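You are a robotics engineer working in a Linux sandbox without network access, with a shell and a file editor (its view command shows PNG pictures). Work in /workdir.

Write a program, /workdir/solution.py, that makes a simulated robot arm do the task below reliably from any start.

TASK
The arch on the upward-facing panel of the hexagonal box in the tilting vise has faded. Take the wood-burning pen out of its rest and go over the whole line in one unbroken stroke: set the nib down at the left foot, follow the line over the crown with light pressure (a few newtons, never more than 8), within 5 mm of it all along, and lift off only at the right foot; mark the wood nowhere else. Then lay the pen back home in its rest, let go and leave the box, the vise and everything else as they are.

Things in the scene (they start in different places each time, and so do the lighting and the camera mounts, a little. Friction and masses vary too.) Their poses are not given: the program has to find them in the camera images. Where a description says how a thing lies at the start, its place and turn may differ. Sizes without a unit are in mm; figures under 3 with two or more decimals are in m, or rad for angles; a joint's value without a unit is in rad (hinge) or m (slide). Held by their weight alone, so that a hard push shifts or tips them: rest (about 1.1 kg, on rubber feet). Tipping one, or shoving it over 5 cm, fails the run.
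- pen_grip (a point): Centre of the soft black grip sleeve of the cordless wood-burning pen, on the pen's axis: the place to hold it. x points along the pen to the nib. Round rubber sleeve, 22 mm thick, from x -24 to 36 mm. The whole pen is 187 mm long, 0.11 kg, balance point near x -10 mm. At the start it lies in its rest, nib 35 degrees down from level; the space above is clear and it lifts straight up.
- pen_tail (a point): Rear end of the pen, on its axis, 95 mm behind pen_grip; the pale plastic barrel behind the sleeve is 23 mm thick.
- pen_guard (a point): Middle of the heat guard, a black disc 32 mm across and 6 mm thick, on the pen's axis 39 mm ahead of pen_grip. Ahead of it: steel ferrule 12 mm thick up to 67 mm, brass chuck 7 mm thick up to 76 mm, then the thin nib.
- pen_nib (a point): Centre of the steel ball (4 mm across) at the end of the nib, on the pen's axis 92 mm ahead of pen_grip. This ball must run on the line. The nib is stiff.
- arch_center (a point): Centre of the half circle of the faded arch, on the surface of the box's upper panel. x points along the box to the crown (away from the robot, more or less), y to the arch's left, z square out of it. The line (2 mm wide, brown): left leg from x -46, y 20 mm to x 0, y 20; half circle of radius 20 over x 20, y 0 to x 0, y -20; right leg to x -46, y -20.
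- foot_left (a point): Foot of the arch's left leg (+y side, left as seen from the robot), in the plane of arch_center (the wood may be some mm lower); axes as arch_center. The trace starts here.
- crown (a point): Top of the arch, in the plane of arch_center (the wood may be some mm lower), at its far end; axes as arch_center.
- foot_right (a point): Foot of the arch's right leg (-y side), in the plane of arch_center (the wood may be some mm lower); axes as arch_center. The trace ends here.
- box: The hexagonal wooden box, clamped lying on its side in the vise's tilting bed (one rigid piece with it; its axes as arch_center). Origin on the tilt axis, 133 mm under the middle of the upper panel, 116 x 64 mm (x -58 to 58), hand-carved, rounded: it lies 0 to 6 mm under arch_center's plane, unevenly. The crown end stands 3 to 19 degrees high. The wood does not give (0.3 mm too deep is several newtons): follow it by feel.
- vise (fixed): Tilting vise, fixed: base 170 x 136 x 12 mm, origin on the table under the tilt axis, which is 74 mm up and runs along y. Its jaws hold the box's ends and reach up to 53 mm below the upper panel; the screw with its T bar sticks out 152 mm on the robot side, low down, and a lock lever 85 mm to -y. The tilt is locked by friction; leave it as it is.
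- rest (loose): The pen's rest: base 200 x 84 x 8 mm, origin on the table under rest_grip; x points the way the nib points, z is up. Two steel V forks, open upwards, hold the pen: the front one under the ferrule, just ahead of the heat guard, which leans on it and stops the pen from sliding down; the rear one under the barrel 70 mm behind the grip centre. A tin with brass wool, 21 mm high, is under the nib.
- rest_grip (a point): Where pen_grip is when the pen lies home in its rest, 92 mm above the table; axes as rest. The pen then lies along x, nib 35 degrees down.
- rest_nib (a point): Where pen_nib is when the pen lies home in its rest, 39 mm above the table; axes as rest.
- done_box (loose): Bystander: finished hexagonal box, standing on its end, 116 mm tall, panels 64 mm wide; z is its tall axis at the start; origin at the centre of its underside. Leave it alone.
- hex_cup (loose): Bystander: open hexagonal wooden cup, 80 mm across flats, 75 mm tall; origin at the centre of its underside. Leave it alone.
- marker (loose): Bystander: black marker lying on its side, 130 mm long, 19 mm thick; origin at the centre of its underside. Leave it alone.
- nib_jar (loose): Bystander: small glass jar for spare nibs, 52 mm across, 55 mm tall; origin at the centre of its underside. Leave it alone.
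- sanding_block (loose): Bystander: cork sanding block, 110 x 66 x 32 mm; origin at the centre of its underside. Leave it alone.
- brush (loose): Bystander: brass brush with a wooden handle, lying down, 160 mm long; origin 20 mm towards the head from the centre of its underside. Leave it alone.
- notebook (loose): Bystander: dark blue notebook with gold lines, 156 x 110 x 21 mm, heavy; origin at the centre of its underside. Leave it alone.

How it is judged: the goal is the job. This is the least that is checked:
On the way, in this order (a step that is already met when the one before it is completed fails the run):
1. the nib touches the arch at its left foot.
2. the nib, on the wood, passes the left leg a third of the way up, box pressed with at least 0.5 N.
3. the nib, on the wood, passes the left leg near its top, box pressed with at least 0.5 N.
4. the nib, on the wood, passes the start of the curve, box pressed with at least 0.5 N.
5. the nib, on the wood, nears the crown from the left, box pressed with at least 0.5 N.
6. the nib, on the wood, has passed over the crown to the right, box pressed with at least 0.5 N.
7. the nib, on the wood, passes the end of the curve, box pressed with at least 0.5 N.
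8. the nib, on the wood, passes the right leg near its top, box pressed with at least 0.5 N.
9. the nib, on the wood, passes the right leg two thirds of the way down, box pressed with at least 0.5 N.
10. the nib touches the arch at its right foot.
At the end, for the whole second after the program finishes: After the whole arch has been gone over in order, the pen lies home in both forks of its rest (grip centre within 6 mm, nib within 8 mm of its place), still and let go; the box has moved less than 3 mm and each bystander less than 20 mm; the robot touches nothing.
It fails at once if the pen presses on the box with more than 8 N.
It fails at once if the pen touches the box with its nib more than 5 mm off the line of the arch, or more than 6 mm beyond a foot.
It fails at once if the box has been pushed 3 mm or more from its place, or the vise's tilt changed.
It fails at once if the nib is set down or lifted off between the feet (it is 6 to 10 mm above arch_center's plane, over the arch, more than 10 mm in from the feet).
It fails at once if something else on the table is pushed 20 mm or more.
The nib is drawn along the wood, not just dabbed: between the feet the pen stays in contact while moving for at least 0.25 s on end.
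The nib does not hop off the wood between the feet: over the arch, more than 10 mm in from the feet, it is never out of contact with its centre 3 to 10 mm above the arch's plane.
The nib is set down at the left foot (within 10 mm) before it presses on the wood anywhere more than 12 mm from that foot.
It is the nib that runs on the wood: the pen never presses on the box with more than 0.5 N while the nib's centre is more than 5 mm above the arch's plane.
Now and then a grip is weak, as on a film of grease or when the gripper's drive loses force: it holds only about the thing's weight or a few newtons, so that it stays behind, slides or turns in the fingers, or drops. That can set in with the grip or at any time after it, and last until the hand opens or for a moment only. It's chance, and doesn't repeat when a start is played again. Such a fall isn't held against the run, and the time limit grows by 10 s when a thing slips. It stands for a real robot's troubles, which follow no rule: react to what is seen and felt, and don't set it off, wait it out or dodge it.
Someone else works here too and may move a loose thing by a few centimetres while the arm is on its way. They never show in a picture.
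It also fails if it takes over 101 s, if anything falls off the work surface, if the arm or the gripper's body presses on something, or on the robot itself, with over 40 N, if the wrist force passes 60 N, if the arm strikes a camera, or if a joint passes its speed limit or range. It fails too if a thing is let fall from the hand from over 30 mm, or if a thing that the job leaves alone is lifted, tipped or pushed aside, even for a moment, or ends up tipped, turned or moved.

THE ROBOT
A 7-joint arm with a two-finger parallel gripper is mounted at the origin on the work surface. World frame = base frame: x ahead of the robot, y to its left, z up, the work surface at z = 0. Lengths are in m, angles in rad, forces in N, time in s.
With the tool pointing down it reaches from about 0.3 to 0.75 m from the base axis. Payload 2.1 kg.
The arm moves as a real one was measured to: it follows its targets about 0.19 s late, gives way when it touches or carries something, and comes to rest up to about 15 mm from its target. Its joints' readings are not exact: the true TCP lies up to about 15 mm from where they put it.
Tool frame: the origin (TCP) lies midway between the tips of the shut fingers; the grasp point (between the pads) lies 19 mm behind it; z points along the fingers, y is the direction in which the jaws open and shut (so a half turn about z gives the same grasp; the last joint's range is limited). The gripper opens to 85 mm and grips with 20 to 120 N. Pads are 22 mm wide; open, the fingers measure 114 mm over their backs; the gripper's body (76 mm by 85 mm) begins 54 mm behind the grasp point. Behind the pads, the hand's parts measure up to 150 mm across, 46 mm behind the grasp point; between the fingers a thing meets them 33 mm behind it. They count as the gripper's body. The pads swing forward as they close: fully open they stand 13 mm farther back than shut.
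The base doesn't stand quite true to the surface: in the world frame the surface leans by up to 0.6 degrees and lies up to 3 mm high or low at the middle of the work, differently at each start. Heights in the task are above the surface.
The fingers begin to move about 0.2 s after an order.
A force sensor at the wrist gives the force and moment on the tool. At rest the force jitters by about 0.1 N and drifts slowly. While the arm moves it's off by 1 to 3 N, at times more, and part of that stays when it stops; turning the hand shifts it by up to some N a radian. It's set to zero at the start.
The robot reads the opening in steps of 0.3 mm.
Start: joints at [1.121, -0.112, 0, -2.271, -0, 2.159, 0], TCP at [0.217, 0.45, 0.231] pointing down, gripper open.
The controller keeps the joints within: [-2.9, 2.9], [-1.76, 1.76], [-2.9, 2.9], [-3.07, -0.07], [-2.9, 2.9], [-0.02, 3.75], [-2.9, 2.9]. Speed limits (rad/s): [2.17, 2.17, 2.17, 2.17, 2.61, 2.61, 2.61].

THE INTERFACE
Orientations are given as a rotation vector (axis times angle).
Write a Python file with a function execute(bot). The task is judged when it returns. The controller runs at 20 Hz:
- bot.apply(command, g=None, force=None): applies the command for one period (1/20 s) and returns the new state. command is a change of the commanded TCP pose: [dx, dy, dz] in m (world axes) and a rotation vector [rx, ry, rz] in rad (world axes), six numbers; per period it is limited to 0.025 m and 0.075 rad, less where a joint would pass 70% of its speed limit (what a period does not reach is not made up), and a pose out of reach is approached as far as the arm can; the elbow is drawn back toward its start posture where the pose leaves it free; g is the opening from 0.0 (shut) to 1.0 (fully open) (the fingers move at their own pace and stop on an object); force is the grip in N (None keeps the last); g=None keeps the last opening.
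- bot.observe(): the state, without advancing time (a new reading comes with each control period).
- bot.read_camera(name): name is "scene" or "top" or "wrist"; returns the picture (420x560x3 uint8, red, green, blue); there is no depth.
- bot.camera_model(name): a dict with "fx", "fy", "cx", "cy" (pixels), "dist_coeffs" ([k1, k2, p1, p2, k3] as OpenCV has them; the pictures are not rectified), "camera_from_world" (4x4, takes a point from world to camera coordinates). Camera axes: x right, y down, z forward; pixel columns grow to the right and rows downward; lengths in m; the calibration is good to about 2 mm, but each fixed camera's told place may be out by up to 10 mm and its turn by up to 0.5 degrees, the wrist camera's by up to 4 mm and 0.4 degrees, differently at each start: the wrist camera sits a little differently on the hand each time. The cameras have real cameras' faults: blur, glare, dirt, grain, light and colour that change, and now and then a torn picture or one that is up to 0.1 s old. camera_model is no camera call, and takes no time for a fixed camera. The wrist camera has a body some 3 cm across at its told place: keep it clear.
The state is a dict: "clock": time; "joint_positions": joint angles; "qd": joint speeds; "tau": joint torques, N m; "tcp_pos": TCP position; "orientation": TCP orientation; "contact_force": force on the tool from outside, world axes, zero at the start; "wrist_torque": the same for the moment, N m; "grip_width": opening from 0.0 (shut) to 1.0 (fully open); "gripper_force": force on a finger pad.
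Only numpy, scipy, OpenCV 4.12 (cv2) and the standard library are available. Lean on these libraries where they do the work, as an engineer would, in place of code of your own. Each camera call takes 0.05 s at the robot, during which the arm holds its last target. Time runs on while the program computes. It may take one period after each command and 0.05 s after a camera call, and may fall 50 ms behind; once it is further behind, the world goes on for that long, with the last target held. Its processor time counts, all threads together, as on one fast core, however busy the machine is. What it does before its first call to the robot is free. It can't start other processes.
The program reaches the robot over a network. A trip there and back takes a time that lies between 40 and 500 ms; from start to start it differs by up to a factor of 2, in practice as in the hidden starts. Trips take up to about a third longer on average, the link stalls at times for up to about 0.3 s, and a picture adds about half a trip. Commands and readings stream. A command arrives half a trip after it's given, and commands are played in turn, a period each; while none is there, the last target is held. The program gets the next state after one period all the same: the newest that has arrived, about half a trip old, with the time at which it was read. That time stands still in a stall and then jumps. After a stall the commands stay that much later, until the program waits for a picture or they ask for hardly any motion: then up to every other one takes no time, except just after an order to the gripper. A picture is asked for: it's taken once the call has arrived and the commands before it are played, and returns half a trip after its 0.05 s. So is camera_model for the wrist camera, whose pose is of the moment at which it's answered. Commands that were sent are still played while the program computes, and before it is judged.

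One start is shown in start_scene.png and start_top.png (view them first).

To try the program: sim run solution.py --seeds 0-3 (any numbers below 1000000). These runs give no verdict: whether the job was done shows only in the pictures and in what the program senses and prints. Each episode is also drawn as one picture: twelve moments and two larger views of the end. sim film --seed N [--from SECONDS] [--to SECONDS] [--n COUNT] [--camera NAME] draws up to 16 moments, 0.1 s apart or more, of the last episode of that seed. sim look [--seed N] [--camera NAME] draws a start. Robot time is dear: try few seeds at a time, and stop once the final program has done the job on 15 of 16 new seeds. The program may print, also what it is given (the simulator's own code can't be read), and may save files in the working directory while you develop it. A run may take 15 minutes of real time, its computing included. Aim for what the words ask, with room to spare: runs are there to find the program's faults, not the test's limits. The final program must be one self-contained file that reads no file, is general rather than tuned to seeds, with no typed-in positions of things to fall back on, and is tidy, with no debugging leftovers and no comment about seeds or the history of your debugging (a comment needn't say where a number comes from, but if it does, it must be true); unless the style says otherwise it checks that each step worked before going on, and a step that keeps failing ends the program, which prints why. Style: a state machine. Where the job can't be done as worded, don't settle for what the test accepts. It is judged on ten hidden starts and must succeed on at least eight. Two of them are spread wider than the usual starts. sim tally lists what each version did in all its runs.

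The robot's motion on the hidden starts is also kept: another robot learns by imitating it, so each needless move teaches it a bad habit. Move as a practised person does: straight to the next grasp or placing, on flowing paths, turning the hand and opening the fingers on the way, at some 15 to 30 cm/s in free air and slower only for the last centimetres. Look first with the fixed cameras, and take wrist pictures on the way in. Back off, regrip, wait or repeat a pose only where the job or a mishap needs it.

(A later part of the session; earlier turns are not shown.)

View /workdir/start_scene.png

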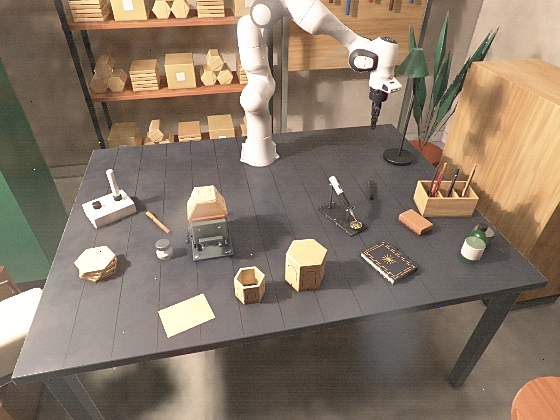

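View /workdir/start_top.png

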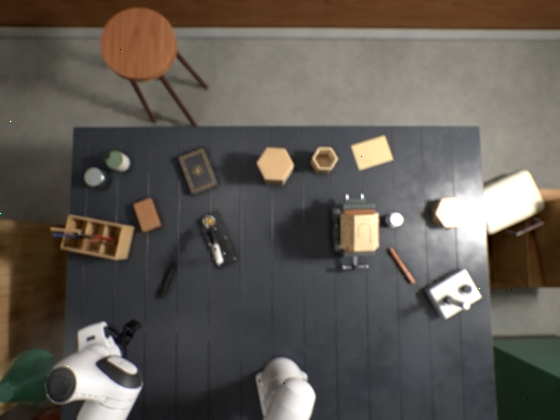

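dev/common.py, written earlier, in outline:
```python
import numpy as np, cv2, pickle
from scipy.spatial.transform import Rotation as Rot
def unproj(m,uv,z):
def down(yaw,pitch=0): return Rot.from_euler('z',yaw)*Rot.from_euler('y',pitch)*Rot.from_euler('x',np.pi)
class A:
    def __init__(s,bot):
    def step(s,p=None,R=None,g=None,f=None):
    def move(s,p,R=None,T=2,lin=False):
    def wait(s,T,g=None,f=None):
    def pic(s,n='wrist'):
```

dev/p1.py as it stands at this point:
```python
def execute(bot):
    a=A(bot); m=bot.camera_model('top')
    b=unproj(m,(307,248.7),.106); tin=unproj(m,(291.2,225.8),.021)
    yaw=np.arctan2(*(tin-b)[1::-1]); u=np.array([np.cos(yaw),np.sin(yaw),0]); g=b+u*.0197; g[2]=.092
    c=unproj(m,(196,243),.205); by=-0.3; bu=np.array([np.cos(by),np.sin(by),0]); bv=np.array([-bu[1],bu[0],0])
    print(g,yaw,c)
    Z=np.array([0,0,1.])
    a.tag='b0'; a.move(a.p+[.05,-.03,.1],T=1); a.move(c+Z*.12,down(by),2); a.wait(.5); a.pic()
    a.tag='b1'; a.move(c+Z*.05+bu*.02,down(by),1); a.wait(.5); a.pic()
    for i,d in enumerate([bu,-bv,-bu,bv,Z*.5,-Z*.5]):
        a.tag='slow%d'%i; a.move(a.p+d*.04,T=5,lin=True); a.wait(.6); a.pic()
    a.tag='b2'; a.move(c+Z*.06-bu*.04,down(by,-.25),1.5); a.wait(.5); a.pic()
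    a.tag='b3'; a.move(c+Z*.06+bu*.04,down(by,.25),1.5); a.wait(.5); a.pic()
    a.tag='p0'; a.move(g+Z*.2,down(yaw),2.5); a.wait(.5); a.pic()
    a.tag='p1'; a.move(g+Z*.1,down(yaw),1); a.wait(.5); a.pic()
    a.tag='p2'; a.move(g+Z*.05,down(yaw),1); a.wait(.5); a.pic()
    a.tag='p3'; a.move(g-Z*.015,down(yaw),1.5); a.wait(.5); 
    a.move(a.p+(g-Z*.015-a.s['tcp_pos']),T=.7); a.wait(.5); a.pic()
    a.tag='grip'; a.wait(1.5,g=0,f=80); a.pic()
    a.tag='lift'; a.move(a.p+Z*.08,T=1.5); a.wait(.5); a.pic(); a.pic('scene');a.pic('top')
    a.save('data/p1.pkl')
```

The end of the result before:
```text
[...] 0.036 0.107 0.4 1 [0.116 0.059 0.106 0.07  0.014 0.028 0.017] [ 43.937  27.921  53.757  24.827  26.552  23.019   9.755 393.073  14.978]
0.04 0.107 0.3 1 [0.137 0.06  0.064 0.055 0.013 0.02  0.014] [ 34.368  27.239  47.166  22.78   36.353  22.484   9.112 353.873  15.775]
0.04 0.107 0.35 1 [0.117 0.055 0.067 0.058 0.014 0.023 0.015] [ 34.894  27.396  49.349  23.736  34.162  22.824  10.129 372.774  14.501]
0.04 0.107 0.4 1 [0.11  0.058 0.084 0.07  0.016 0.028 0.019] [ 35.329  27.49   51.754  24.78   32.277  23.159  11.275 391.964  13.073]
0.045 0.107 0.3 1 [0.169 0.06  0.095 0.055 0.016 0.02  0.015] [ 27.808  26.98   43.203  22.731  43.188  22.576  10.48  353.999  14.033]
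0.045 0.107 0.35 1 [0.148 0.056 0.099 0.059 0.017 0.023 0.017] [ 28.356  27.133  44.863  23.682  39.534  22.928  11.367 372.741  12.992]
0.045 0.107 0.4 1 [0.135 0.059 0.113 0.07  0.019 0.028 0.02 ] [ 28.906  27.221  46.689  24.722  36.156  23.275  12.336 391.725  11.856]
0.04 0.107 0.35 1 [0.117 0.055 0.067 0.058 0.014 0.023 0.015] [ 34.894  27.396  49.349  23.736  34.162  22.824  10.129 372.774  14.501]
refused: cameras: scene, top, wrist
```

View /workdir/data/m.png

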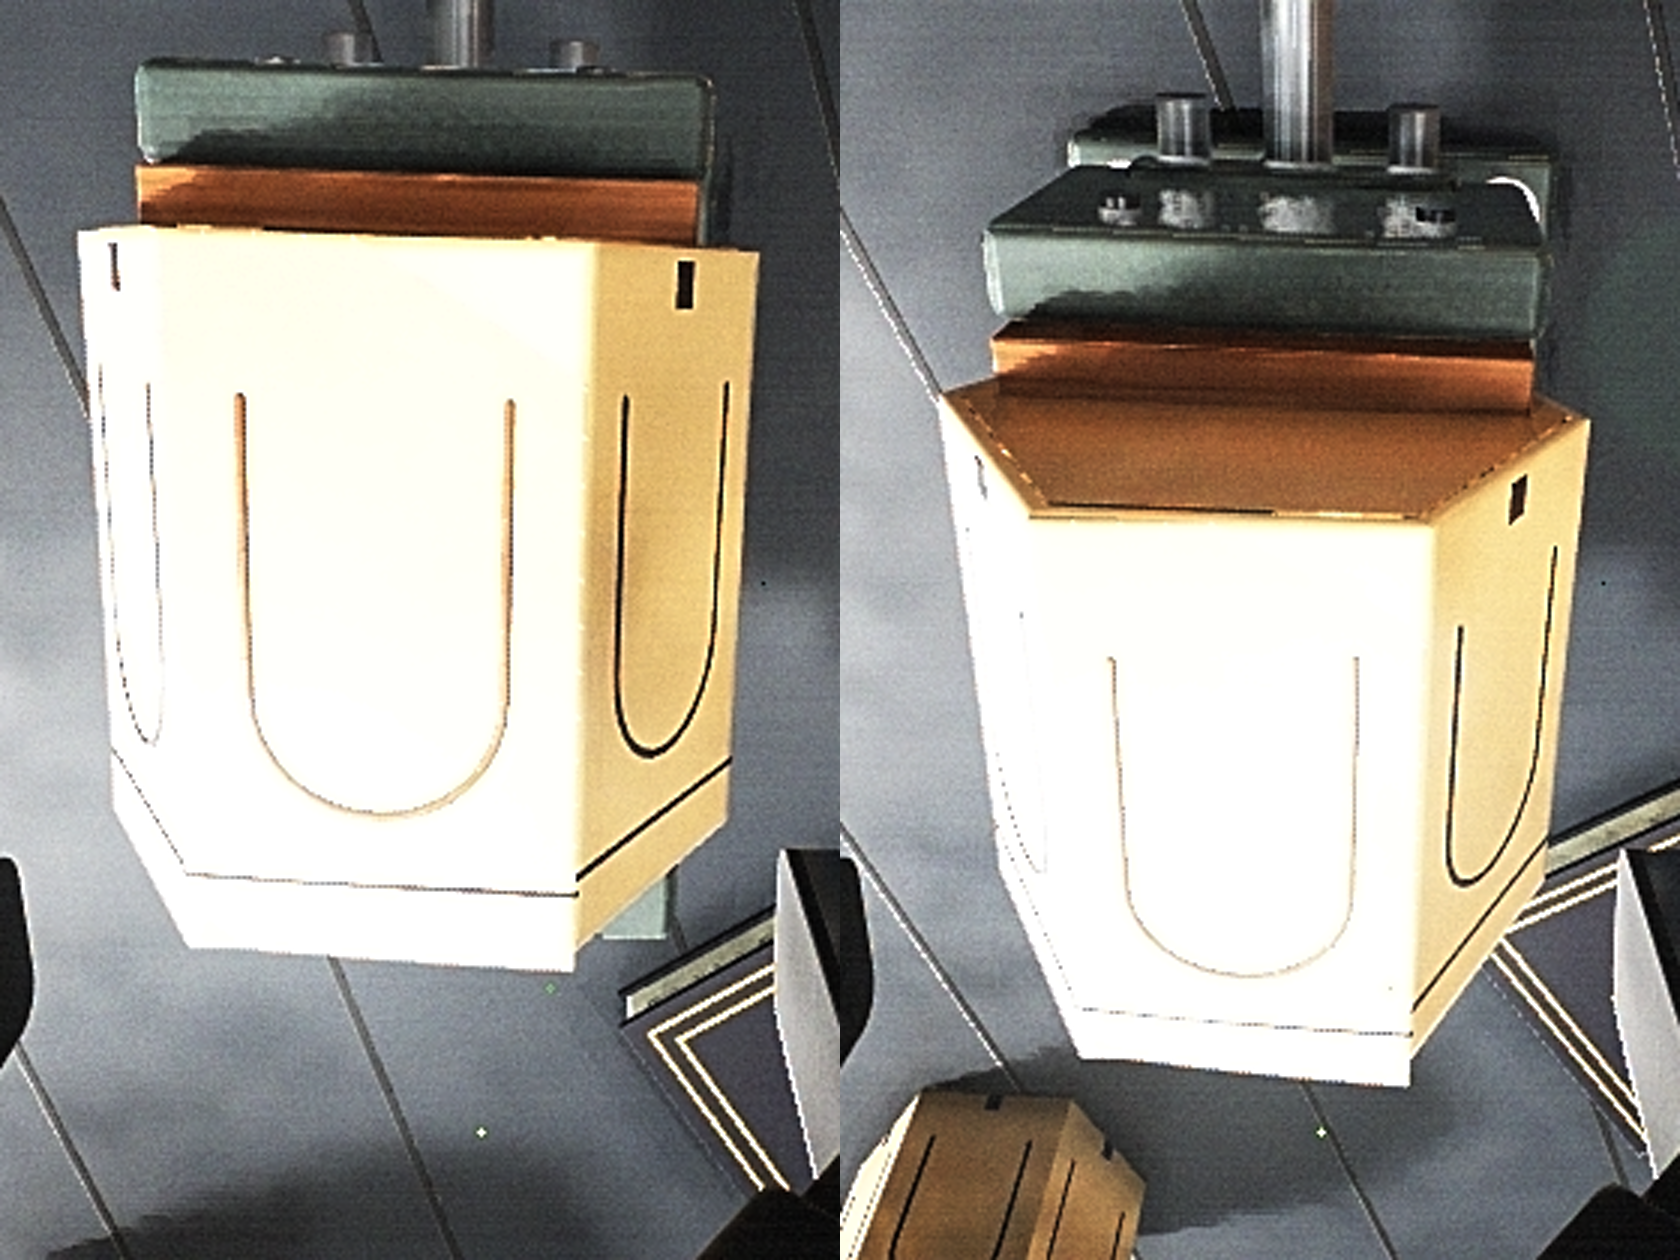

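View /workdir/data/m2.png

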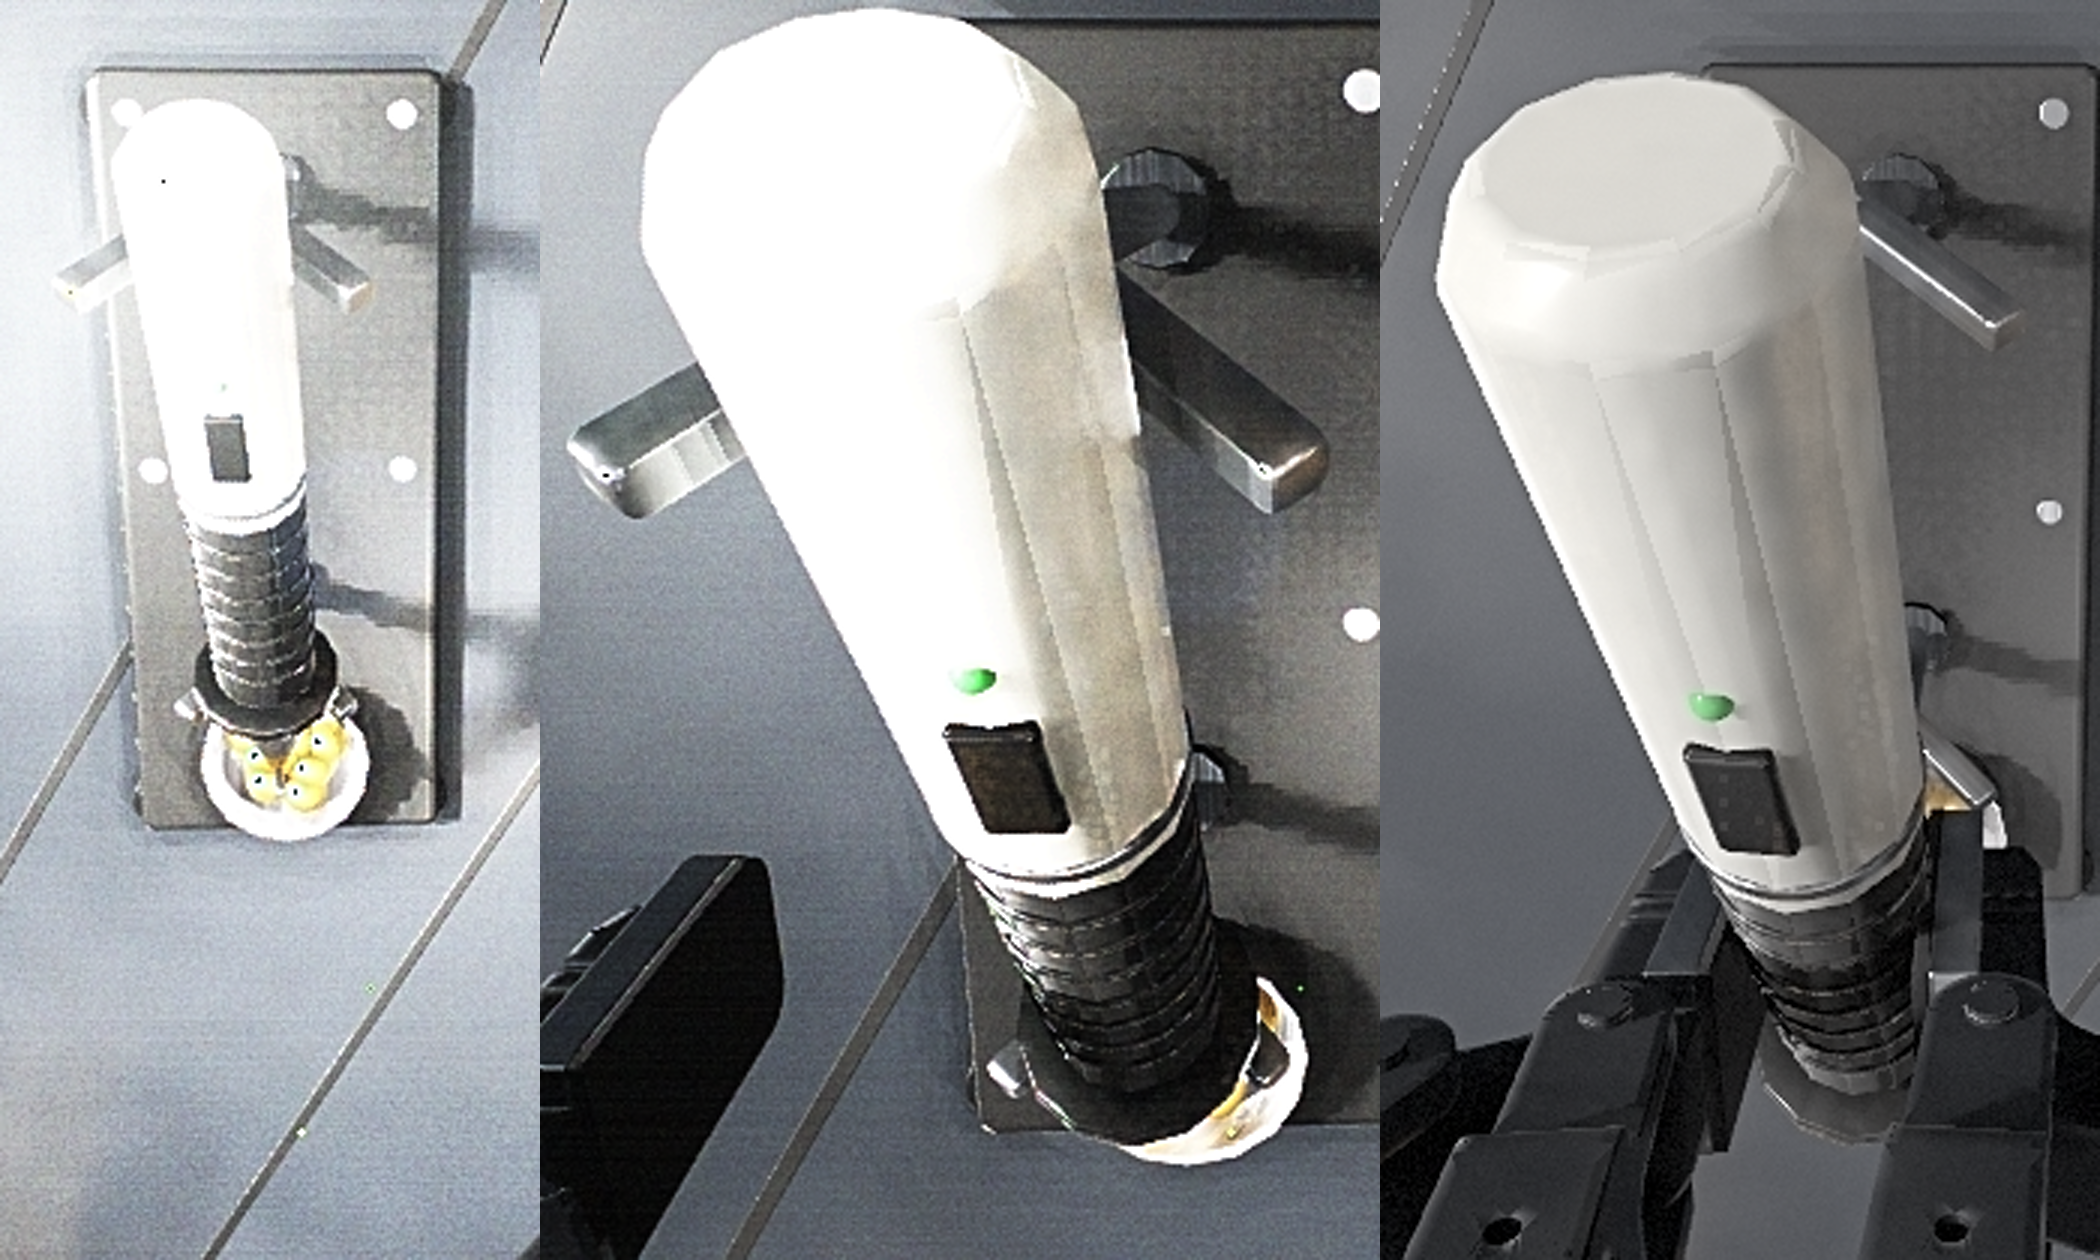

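```bash
cd /workdir; mkdir -p src; cat > src/a_head.py <<'E'
"""Go over the faded arch on the box with the wood-burning pen, then lay the pen back in its rest.

Things are found roughly with the fixed cameras and then exactly by fitting their outlines to wrist
pictures. The stroke is drawn with a model of the arm's springs and joint friction, corrected by the
joint readings and the wrist force. The job itself is the state machine in class Job.
Units are m, rad, N and s; a pose is a 4x4 matrix.
"""
from collections import deque, namedtuple

import cv2
import numpy as np
from scipy.interpolate import BPoly
from scipy.optimize import least_squares
from scipy.spatial.transform import Rotation

cv2.setNumThreads(1)

MM = 1e-3
DT = 0.05
X, Y, Z = np.eye(3)


# ---------------------------------------------------------------- poses

def pose(position=(0, 0, 0), rotvec=(0, 0, 0)):
    T = np.eye(4)
    T[:3, :3] = cv2.Rodrigues(np.array(rotvec, float))[0]
    T[:3, 3] = position
    return T


def transform(T, points):
    return np.asarray(points) @ T[:3, :3].T + T[:3, 3]


def shifted(T, offset):
    return pose(offset) @ T


def difference(goal, start):
    """Translation and rotation vector, in world axes, that take one pose to the other."""
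    turn = Rotation.from_matrix(goal[:3, :3] @ start[:3, :3].T).as_rotvec()
    return np.r_[goal[:3, 3] - start[:3, 3], turn]


def displaced(T, change):
    """The pose after a translation and a turn about its own origin, both in world axes."""
    moved = pose(rotvec=change[3:]) @ T
    moved[:3, 3] = T[:3, 3] + change[:3]
    return moved


def nudged(T, change):
    """The pose after a translation and a turn in its own axes."""
    return T @ pose(change[:3], change[3:6])


def heading(T):
    return np.arctan2(T[1, 0], T[0, 0])


def unit(v):
    return v / np.maximum(np.linalg.norm(v, axis=-1, keepdims=True), 1e-12)


inv = np.linalg.inv
norm = np.linalg.norm


E
cat > /tmp/t.py <<'E'
import sys;sys.path.insert(0,'dev')
from common import *
exec(open('src/a_head.py').read())
np.set_printoptions(precision=2,suppress=True,linewidth=170)
L,P=pickle.load(open('data/p1.pkl','rb'))
m=P[0]['m'];K=np.array([[m['fx'],0,m['cx']],[0,m['fy'],m['cy']],[0,0,1]]);D=m['dist_coeffs']
pr=lambda T,p:cv2.projectPoints(transform(T,np.array(p,float)*MM),np.zeros(3),np.zeros(3),K,D)[0].reshape(-1,2)
zp=lambda pts,x0,c0:(np.array(pts,float)-[x0,0]+.5)/3-.5+[c0,0]
u1=zp([(78,231),(758,253),(190,947),(574,971),(113,805),(727,822),(241,398),(511,404),(186,874),(577,894)],0,80)
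u8=zp([(942,396),(1590,420),(1081,1057),(1410,1086),(1003,880),(1543,890),(1111,659),(1357,659),(1078,1009),(1412,1034),(1028,518),(1431,526)],840,80)
def f(x):
    a,s,w,h=x[12:16]
    p=[(-58,-w,-h),(-58,w,-h),(58,-32,0),(58,32,0),(58,-w,-h),(58,w,-h),(a-46,-20,0),(a-46,20,0),(s,-32,0),(s,32,0),(-58,-32,0),(-58,32,0)]
    return np.r_[(pr(P[1]['m']['camera_from_world']@pose(x[:3],x[3:6]),p[:10])-u1).ravel(),(pr(P[8]['m']['camera_from_world']@pose(x[6:9],x[9:12]),p)-u8).ravel()]
r=least_squares(f,[.49,.27,.2,0,0,-.3]*2+[13,42,64,55.4],x_scale='jac');print(r.x[:12].reshape(2,6)*1e3,r.x[12:],r.fun)
# rest
u11=zp([(126,113),(402,114),(153,470),(402,469),(88,70),(441,72),(138,828),(434,822),(206,416),(241,416),(213,482),(250,481),(223,387),(286,765),(72,295),(358,297)],0,140)
u13=zp([(1365,90),(1361,624),(944,726),(1038,722),(988,833),(1070,832),(975,680),(608,478),(1272,472)],540,10)
def g(x):
    c,s1,s2,sy,b1,b2,bw,bh,lx,lz,tx,fx,fy,fz=x[6:]
    R=pose(x[:3],x[3:6]);Pn=pose((0,0,92),(0,np.radians(35),0))
    bt=list(transform(Pn,[(b1,-bw,bh),(b1,bw,bh),(b2,-bw,bh),(b2,bw,bh),(lx,0,lz)]));fk=[(fx,-fy,fz),(fx,fy,fz)]
    p=[(s1,-sy,9),(s1,sy,9),(s2,-sy,9),(s2,sy,9),(c-100,-42,8),(c-100,42,8),(c+100,-42,8),(c+100,42,8)]+bt+[(tx,0,21)]+fk
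    return np.r_[(pr(P[11]['m']['camera_from_world']@R,p)-u11).ravel(),(pr(P[13]['m']['camera_from_world']@R,[p[1],p[3]]+bt+fk)-u13).ravel(),lz-12,(b2+29)*.1,x[3:5]*100]
r=least_squares(g,[.48,-.08,0,0,0,.55,5,-85,5,32,-40,-28,3.5,13,-45,12,75,-55,20,130],x_scale='jac');print(r.x[:6]*1e3,r.x[6:],r.fun)
E
python3 /tmp/t.py
```

View /workdir/pics/part_0_0.png

```text
[[ 491.44  251.4   212.3   -22.01  -88.66 -335.36]
 [ 490.71  255.78  215.38  -12.78 -109.94 -326.81]] [12.12 45.11 63.42 55.89] [ 0.65 -1.01  1.1  -0.42 -1.32  1.8  -0.29 -3.34  1.16  0.98 -0.27  0.5   0.81 -0.   -0.12  1.11 -0.79  2.07 -0.56 -1.66  0.39  0.58  0.6   1.11 -0.62  3.46 -0.12 -3.21
  0.56 -1.46  1.34  0.57  0.75 -2.06 -0.61  0.57 -1.19  2.42 -0.08 -2.89 -1.04 -0.75  0.54  1.63]
[482.41 -90.17   2.72 -43.27 -15.71 549.88] [  2.07 -87.24  -0.72  34.7  -53.51 -36.64   3.28  12.48 -59.06  12.11  76.7  -56.19  21.26 136.95] [-0.44  1.63  5.2   2.11 -1.28  2.24  4.48  1.97  0.75 -0.6   2.46 -0.13  1.8   0.67  1.63  0.29  6.04  5.17  8.07  5.12  6.49  6.15  6.99  6.38  6.4   6.02  0.9  -0.02
  7.94  4.64  6.29  4.23 -3.24 -2.39 -4.3  -2.92 -3.69 -2.59 -4.36 -1.79 -4.09 -3.17 -4.67 -3.49 -3.25 -2.75 -2.06 -3.13 -1.36 -0.75  0.11 -0.76 -4.33 -1.57]
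```

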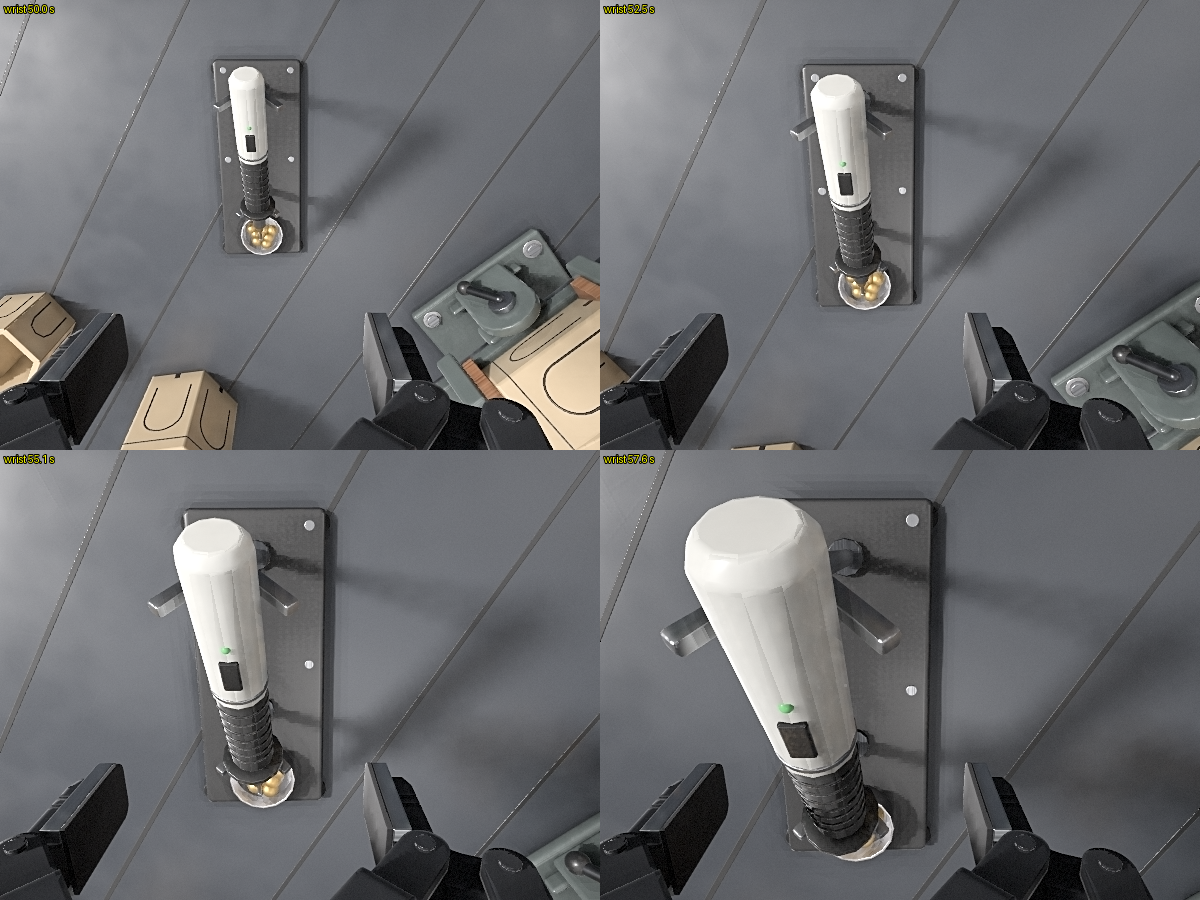

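```bash
cd /workdir; cat >> /tmp/t.py <<'E'
print('----')
def f(x):
    a,s=x[12:14];w,h=64,55.4;z=x[14:]
    p=[(-58,-w,-h),(-58,w,-h),(58,-32+z[0]*.577,z[0]),(58,32-z[1]*.577,z[1]),(58,-w,-h),(58,w,-h),(a-46,-20,z[2]),(a-46,20,z[3]),(s,-32+z[4]*.577,z[4]),(s,32-z[5]*.577,z[5]),(-58,-32+z[6]*.577,z[6]),(-58,32-z[7]*.577,z[7])]
    return np.r_[(pr(P[1]['m']['camera_from_world']@pose(x[:3],x[3:6]),p[:10])-u1).ravel(),(pr(P[8]['m']['camera_from_world']@pose(x[6:9],x[9:12]),p)-u8).ravel(),z*.05]
r=least_squares(f,[.49,.27,.2,0,0,-.3]*2+[13,42]+[0]*8,x_scale='jac');print(r.x[:12].reshape(2,6)*1e3,r.x[12:],r.fun)
def g(x):
    c,s1,s2,sy,b1,b2,bw,bh,lx,lz,tx,fx,fy,fz=x[12:]
    R=pose(x[:3],x[3:6]);R2=pose(x[6:9],x[9:12]);Pn=pose((0,0,92),(0,np.radians(35),0))
    bt=list(transform(Pn,[(b1,-bw,bh),(b1,bw,bh),(b2,-bw,bh),(b2,bw,bh),(lx,0,lz)]));fk=[(fx,-fy,fz),(fx,fy,fz)]
    p=[(s1,-sy,9),(s1,sy,9),(s2,-sy,9),(s2,sy,9),(c-100,-42,8),(c-100,42,8),(c+100,-42,8),(c+100,42,8)]+bt+[(tx,0,21)]+fk
    return np.r_[(pr(P[11]['m']['camera_from_world']@R,p)-u11).ravel(),(pr(P[13]['m']['camera_from_world']@R2,[p[1],p[3]]+bt+fk)-u13).ravel(),lz-12]
r=least_squares(g,[.48,-.08,0,0,0,.55]*2+[5,-85,5,32,-40,-28,3.5,13,-45,12,75,-55,20,130],x_scale='jac');print(r.x[:12].reshape(2,6)*1e3,r.x[12:],r.fun)
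E
python3 /tmp/t.py | sed -n '/----/,$p'; sim film --seed 0 --from 44.2 --to 46.7 --n 4 --camera wrist
```

```bash
cd /workdir; ls -t pics | head -2; cp pics/$(ls -t pics | head -1) data/m.png
```

View /workdir/data/m.png

```text
----
[[ 492.39  251.8   210.95  -35.13  -82.39 -333.14]
 [ 490.95  256.39  214.6   -26.36 -114.5  -322.43]] [10.93 45.7  -2.27  2.68  4.86  3.17 -2.68  1.74  0.71  0.79] [-0.86  0.06  1.32  0.06 -0.07 -0.51 -1.62 -1.68  0.6   1.7   0.43 -0.49  0.   -0.16  1.12  0.2   0.18  0.88 -0.93  0.22 -1.1   1.61  0.75  0.31 -0.28  0.55 -1.15 -0.92
 -0.19  0.08  2.44 -0.05 -0.23 -0.08  0.24  0.07 -1.06 -0.25 -0.3  -1.22  0.72 -0.57  0.37  0.55 -0.11  0.13  0.24  0.16 -0.13  0.09  0.04  0.04]
[[488.36 -88.3    0.01 -24.14 -36.33 552.56]
 [487.68 -81.28   2.51 -13.43 -39.82 566.28]] [ -3.94 -94.66  -7.56  32.91 -59.6  -43.63   3.24  12.19 -65.09  12.    71.7  -61.02  20.97 141.03] [ 0.77 -0.32  0.07 -0.11 -0.39  0.09  0.16 -0.06 -0.14 -0.09 -0.42 -0.    0.41  0.05  0.12  0.07 -0.7  -0.16  1.21 -0.19  0.27  0.6   0.71  0.86 -0.65  0.72 -0.91  0.02
  0.98 -0.53 -1.55 -0.91 -0.61  0.24  0.84 -0.   -0.02 -0.1  -0.71  0.52  0.05 -0.28 -0.33 -0.71 -0.15 -0.31 -0.05  0.32  1.03  0.27  0.  ]
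picture: /workdir/pics/part_1_0.png
```

```text
part_1_0.png
part_0_0.png
```

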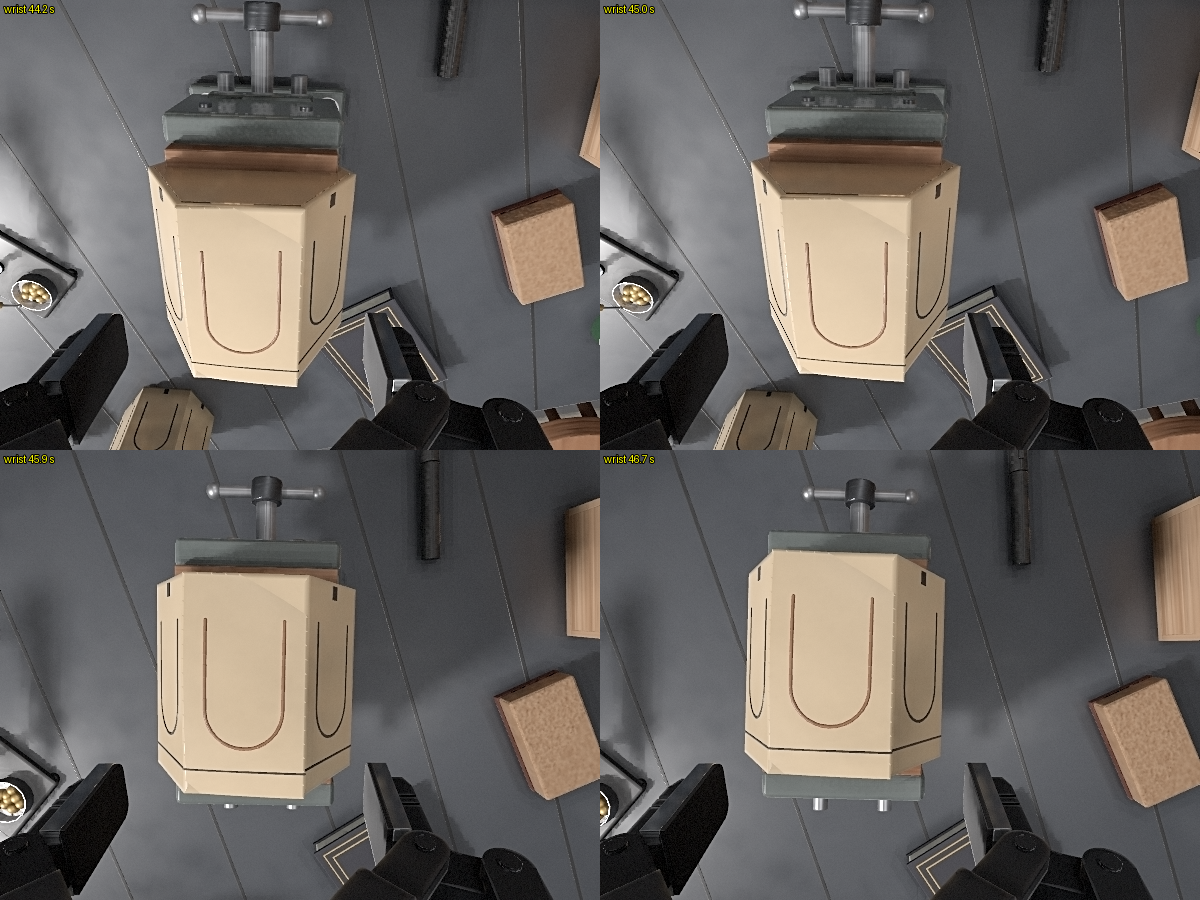

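```bash
cd /workdir; cat > src/c_fit.py <<'E'
# ---------------------------------------------------------------- fitting outlines to pictures

class Picture:
    """A camera picture with its lens model; a wrist picture also has the joint readings."""

    def __init__(self, rgb, model, joints=None):
        self.rgb = cv2.GaussianBlur(rgb.astype(np.float32), (0, 0), 0.7)
        self.K = np.array([[model["fx"], 0, model["cx"]], [0, model["fy"], model["cy"]], [0, 0, 1]])
        self.dist = np.array(model["dist_coeffs"], float)
        self.from_world = np.array(model["camera_from_world"], float)
        self.joints = joints
        self.hidden = np.zeros(rgb.shape[:2], np.uint8)

    def project(self, points):
        """Pixels of points in camera axes (cv2.projectPoints without its costly derivatives)."""
        x, y = (points[..., i] / np.maximum(points[..., 2], 0.01) for i in (0, 1))
        k1, k2, p1, p2, k3 = self.dist
        r2 = np.minimum(x * x + y * y, 1.0)
        radial = 1 + r2 * (k1 + r2 * (k2 + r2 * k3))
        u = x * radial + 2 * p1 * x * y + p2 * (r2 + 2 * x * x)
        v = y * radial + 2 * p2 * x * y + p1 * (r2 + 2 * y * y)
        return np.stack([u * self.K[0, 0] + self.K[0, 2], v * self.K[1, 1] + self.K[1, 2]], -1)

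    def sample(self, pixels, image=None):
        image = self.rgb if image is None else image
        return cv2.remap(image, pixels.astype(np.float32), None, cv2.INTER_LINEAR,
                         borderMode=cv2.BORDER_REPLICATE)

    def hide(self, polygon):
        cv2.fillPoly(self.hidden, [np.int32(polygon)], 1)
        cv2.polylines(self.hidden, [np.int32(polygon)], True, 1, 9)

    def shows(self, pixels):
        rows, cols = self.hidden.shape
        inner = np.clip(pixels, 3, [cols - 4, rows - 4])
        return (inner == pixels).all(1) & (self.hidden[inner[:, 1].astype(int), inner[:, 0].astype(int)] == 0)


def edge_strength(picture, pixels, along, kinds, reach):
    """How strongly each outline point's kind of edge shows at every whole pixel across the outline."""
    across = np.c_[-along[:, 1], along[:, 0]]
    steps = np.arange(-reach - 3, reach + 4)
    grid = pixels[:, None] + steps[:, None] * across[:, None]
    colour = sum(picture.sample(grid + s * along[:, None]) for s in (-1.5, 0, 1.5)) / 3
    grey = colour.mean(2)
    rise = grey[:, 4:-2] - grey[:, 2:-4]
    change = np.sqrt(((colour[:, 4:-2] - colour[:, 2:-4]) ** 2).mean(2))
    left, right = grey[:, :-6], grey[:, 6:]
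    dip = (left + right) / 2 - grey[:, 3:-3] - 0.3 * abs(left - right)
    return np.maximum(np.choose(kinds[:, None], [change, rise, -rise, dip]), 0), across


def in_picture(picture, T, outline):
    """Indices, pixels and directions of the outline points that the picture shows."""
    points = transform(T, outline.points)
    pixels = picture.project(points)
    along = unit(picture.project(points + 1e-4 * outline.tangents @ T[:3, :3].T) - pixels)
    index = np.flatnonzero(picture.shows(pixels) & (points[:, 2] > 0.02))
    return index, pixels[index], along[index]


Match = namedtuple("Match", "index pixels across weights shown")


def match_outline(picture, T, outline, reach):
    """For each outline point, the likeliest edge within reach pixels of where pose T puts it."""
    index, pixels, along = in_picture(picture, T, outline)
    if len(index) == 0:
        return Match(index, pixels, along, np.zeros(0), 0)
    strength, across = edge_strength(picture, pixels, along, outline.kinds[index], reach + 1)
    before, here, after = strength[:, :-2], strength[:, 1:-1], strength[:, 2:]
    steps = np.arange(-reach, reach + 1)
    merit = np.sqrt(here) * (here >= before) * (here > after) * np.exp(-0.7 * (steps / reach) ** 2)
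    best = np.arange(len(index)), merit.argmax(1)
    a, b, c = before[best], here[best], after[best]
    offset = steps[best[1]] + 0.5 * (c - a) / np.maximum(2 * b - a - c, 1e-6)
    found = (merit[best] > 0) & (b > 5)
    return Match(index[found], (pixels + offset[:, None] * across)[found], across[found],
                 (b / (b + 10))[found], len(index))


def misfit(picture, T, points, match):
    return ((picture.project(transform(T, points[match.index])) - match.pixels) * match.across).sum(1)


def outline_score(picture, T, outline, slack):
    """Share of the outline that has a clear edge within slack pixels."""
    index, pixels, along = in_picture(picture, T, outline)
    if len(index) == 0:
        return 0.0
    strength = edge_strength(picture, pixels, along, outline.kinds[index], slack)[0].max(1)
    return float((strength / (strength + 20)).sum() / max(len(index), 0.5 * len(outline.points)))


Sight = namedtuple("Sight", "picture shape")
Fit = namedtuple("Fit", "values shares information")


def fit_outlines(sights, place, start, prior, reaches, bend=None):
    """Find the values that lay each sight's outline on its picture.

    place(values) gives each sight's pose in its camera, prior(values) the residuals of what is known
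    beforehand, and bend(outline, values) the outline's points if its shape depends on the values.
    The result's shares tell how much of each shown outline lies on an edge.
    """
    def points(outline, values):
        return bend(outline, values) if bend else outline.points

    def misfits(values):
        return [misfit(s.picture, T, points(o, values), m)
                for s, T, o, m in zip(sights, place(values), outlines, matches)]

    values = np.array(start, float)
    for reach in reaches:
        poses = place(values)
        outlines = [s.shape(inv(T)[:3, 3]) for s, T in zip(sights, poses)]
        matches = [match_outline(s.picture, T, o._replace(points=points(o, values)), reach)
                   for s, T, o in zip(sights, poses, outlines)]
        weights = np.concatenate([m.weights for m in matches])
        n = len(weights)

        def residuals(v):
            return np.concatenate(misfits(v) + [prior(v)])

        r, J = residuals(values), approx_fprime(values, residuals, 1e-6)
        step, w = np.zeros(len(values)), np.ones(len(r))
        for scale in np.geomspace(reach, 0.5 + 0.12 * reach, 6):
            w[:n] = 0.5 * weights / (1 + ((r + J @ step)[:n] / scale) ** 2) ** 1.5
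            information = (J.T * w) @ J
            step = -np.linalg.solve(information, (J.T * w) @ r)
        values = values + step
    shares = [(abs(r) < 1.3).sum() / max(m.shown, 25) for r, m in zip(misfits(values), matches)]
    return Fit(values, shares, information)


E
sed -i 's/from scipy.optimize import least_squares/from scipy.optimize import approx_fprime/' src/a_head.py
cat > src/b0_curves.py <<'E'
# ---------------------------------------------------------------- outlines (drawn in mm)

# Kinds of edge. Left and right are as seen in the picture when going along the curve.
ANY, BRIGHT_RIGHT, BRIGHT_LEFT, DARK_LINE = range(4)
Outline = namedtuple("Outline", "points tangents kinds carved")


def curve(corners, kind, spacing=4.0, carved=False):
    """Outline points spread along a polyline, at least one on each of its pieces."""
    corners = np.array(corners, float)
    pieces = np.diff(corners, axis=0)
    counts = np.maximum(np.round(norm(pieces, axis=1) / spacing), 1).astype(int)
    piece = np.repeat(np.arange(len(pieces)), counts)
    part = np.concatenate([(np.arange(n) + 0.5) / n for n in counts])
    return Outline((corners[piece] + part[:, None] * pieces[piece]) * MM, unit(pieces)[piece],
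                   np.full(len(piece), kind), np.full(len(piece), carved))


def joined(outlines):
    return Outline(*(np.concatenate(field) for field in zip(*outlines)))


def faces(eye, point, normal):
    """Whether a face through a point (mm) is turned clearly towards the eye (m)."""
    return unit(eye / MM - point) @ normal > 0.12


E
cat > dev/vis.py <<'E'
def draw(pic,T,o,zoom=3,crop=None,im=None,gam=1.6):
    if im is None: im=cv2.resize((255*(np.clip(pic.rgb[:,:,::-1],0,255)/255)**gam).astype(np.uint8),None,fx=zoom,fy=zoom,interpolation=cv2.INTER_CUBIC)
    i,px,al=in_picture(pic,T,o); m=match_outline(pic,T,o,3); r=dict(zip(m.index,misfit(pic,T,o.points,m)))
    for k,p in zip(i,px):
        cv2.circle(im,tuple(np.int32(((p+.5)*zoom-.5)*8)),12 if zoom>1 else 7,(0,200,0) if abs(r.get(k,9))<1.3 else (0,0,255),-1,cv2.LINE_AA,3)
    return im if crop is None else im[:,crop[0]*zoom:crop[1]*zoom]
def grid(I,n):
    I=list(I)+[np.zeros_like(I[0])]*(-len(I)%n); return np.vstack([np.hstack(I[i:i+n]) for i in range(0,len(I),n)])
def calib(pics,Ts,build,dims,sig,reaches,pp=None):
    """joint fit of shape dims and one free pose per picture; build(dims,eye,i)"""
    keys=list(dims);d=np.array([dims[k] for k in keys],float);d0=d.copy();sg=np.array([sig.get(k,3.) for k in keys]);nd=len(d);N=nd+6*len(pics);Ts=list(Ts)
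    for reach in reaches:
        Js=[];rs=[];ws=[]
        for i,(p,T) in enumerate(zip(pics,Ts)):
            eye=inv(T)[:3,3];B=lambda d:build(dict(zip(keys,d)),eye,i);o=B(d);m=match_outline(p,T,o,reach);r=misfit(p,T,o.points,m);J=np.zeros((len(r),N))
            for k in range(nd):
                o2=B(d+1e-5*np.eye(nd)[k])
                if len(o2.points)==len(o.points): J[:,k]=(misfit(p,T,o2.points,m)-r)/1e-5
            for k in range(6): J[:,nd+6*i+k]=(misfit(p,nudged(T,1e-6*np.eye(6)[k]),o.points,m)-r)/1e-6
            Js.append(J);rs.append(r);ws.append(m.weights)
        J=np.vstack(Js);r=np.concatenate(rs);w0=np.concatenate(ws);st=np.zeros(N)
        for sc in np.geomspace(reach,.5+.12*reach,6):
            w=w0/(1+((r+J@st)/sc)**2)**1.5;H=(J.T*w)@J+np.diag(np.r_[1/sg**2,np.full(N-nd,100.)]);st=-np.linalg.solve(H,(J.T*w)@r+np.r_[(d-d0)/sg**2,np.zeros(N-nd)])
        d=d+st[:nd];Ts=[nudged(T,st[nd+6*i:nd+6*i+6]) for i,T in enumerate(Ts)]
    sd=np.sqrt(np.diag(inv(H)));print('med',np.median(abs(r)),' '.join('%s=%.2f(%.2f)'%x for x in zip(keys,d,sd)))
    return dict(zip(keys,d)),Ts
E
cat > dev/cbox.py <<'E'
import sys;sys.path.insert(0,'dev')
from common import *
for f in ('src/a_head','src/b0_curves','src/c_fit','dev/vis'): exec(open(f+'.py').read())
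np.set_printoptions(precision=2,suppress=True,linewidth=170)
def arch(c,r,leg):
    a=np.linspace(0,np.pi,17);return np.r_[[(c-leg,r)],np.c_[c+r*np.sin(a),r*np.cos(a)],[(c-leg,-r)]]
def build(d,eye,i,sfx=''):
    h,w=d['h'],d['w'];O=[]
    A=arch(d['a'],20,46);O.append(curve(np.c_[A,0*A[:,0]+d['lift']],DARK_LINE,3,True))
    O.append(curve([(d['s'],-29,0),(d['s'],29,0)],DARK_LINE,4,True))
    for x in (-d['l'],d['l']): O.append(curve([(x,-29,0),(x,29,0)],ANY,4,True))
    for s in (-1,1):
        side=lambda xt:np.array([(x,s*(w-t*.5),-h+t*.866) for x,t in xt])
        if faces(eye,side([(0,32)])[0],np.array([0,s*.866,.5])):
            O.append(curve(side(arch(d['sa'],d['sr'],46)+[0,d['st']]),DARK_LINE))
            O.append(curve(side([(d['s'],3),(d['s'],57)]),DARK_LINE))
            O.append(curve(side([(-55,0),(55,0)]),ANY))
            for x in (-d['l'],d['l']): O.append(curve(side([(x,3),(x,57)]),ANY))
    O.append(curve([(d['jx'],-48,d['jz']),(d['jx'],48,d['jz'])],ANY))
    O.append(curve([(d['kx'],-48,d['kz']),(d['kx'],48,d['kz'])],ANY))
    o=joined(O);x=o.points[:,0]/.058;y=o.points[:,1]/.032
    o.points[:,2]+=o.carved*MM*(np.c_[1+0*x,x,y,x*x,x*y,y*y]@[d['c%d'%k+sfx] for k in range(6)]);return o
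if __name__=='__main__':
  L,P=pickle.load(open('data/p1.pkl','rb'))
  pics=[Picture(p['im'],p['m']) for p in P[:10]]
  W=pose((.4915,.253,.213),(-.022,-.09,-.333))
  dims=dict(h=56,w=64,a=12,lift=0,s=45,l=58,sa=12,sr=20,st=32,jx=-70,jz=-53,kx=-90,kz=-58,c0=-2,c1=0,c2=0,c3=0,c4=0,c5=0)
  d,Ts=calib(pics,[p.from_world@W for p in pics],build,dims,{k:.01 for k in dims},(14,10,6))
  d,Ts=calib(pics,Ts,build,dims,dict(h=.01,lift=.3),(8,6,4,3,2,2))
  for p,T,q in zip(pics,Ts,P):
    B=inv(p.from_world)@T;print(q['tag'],B[:3,3]*1e3,Rotation.from_matrix(B[:3,:3]).as_euler('ZYX',degrees=True))
  pickle.dump((d,Ts),open('data/cbox.pkl','wb'))
  cv2.imwrite('data/m.png',np.hstack([draw(pics[i],Ts[i],build(d,inv(Ts[i])[:3,3],i),3,(90,350)) for i in (1,8)]))
E
python3 dev/cbox.py
```

View /workdir/data/m.png

```text
med 0.3985046744346488 h=56.01(0.01) w=63.99(0.01) a=12.00(0.01) lift=0.00(0.01) s=45.00(0.01) l=58.01(0.01) sa=12.00(0.01) sr=20.00(0.01) st=32.00(0.01) jx=-70.00(0.01) jz=-53.00(0.01) kx=-90.00(0.01) kz=-58.00(0.01) c0=-1.99(0.01) c1=0.00(0.01) c2=-0.00(0.01) c3=0.00(0.01) c4=-0.00(0.01) c5=0.00(0.01)
med 0.11824501305816726 h=56.00(0.01) w=63.59(0.16) a=11.77(0.13) lift=-0.08(0.26) s=44.18(0.11) l=57.77(0.15) sa=11.65(0.13) sr=19.93(0.10) st=31.80(0.15) jx=-69.81(0.19) jz=-53.07(0.65) kx=-87.05(0.25) kz=-61.64(0.68) c0=3.66(0.47) c1=1.68(0.24) c2=0.91(0.28) c3=-3.37(0.42) c4=2.31(0.32) c5=-0.61(0.31)
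b0 [492.82 249.56 213.72] [-19.34  -5.46  -0.94]
b1 [491.07 251.69 212.26] [-19.02  -5.54  -0.85]
slow0 [490.88 250.72 211.28] [-19.06  -5.61  -0.97]
slow1 [490.   250.25 210.33] [-19.04  -5.57  -1.08]
slow2 [490.18 251.23 211.01] [-18.94  -5.49  -0.97]
slow3 [490.94 251.8  212.15] [-19.03  -5.57  -0.88]
slow4 [491.36 251.12 212.32] [-19.09  -5.56  -0.9 ]
slow5 [491.13 251.54 212.14] [-19.04  -5.55  -0.9 ]
b2 [489.36 256.39 215.16] [-18.94  -6.21  -0.53]
b3 [491.43 248.82 210.24] [-19.13  -5.79  -1.07]
```

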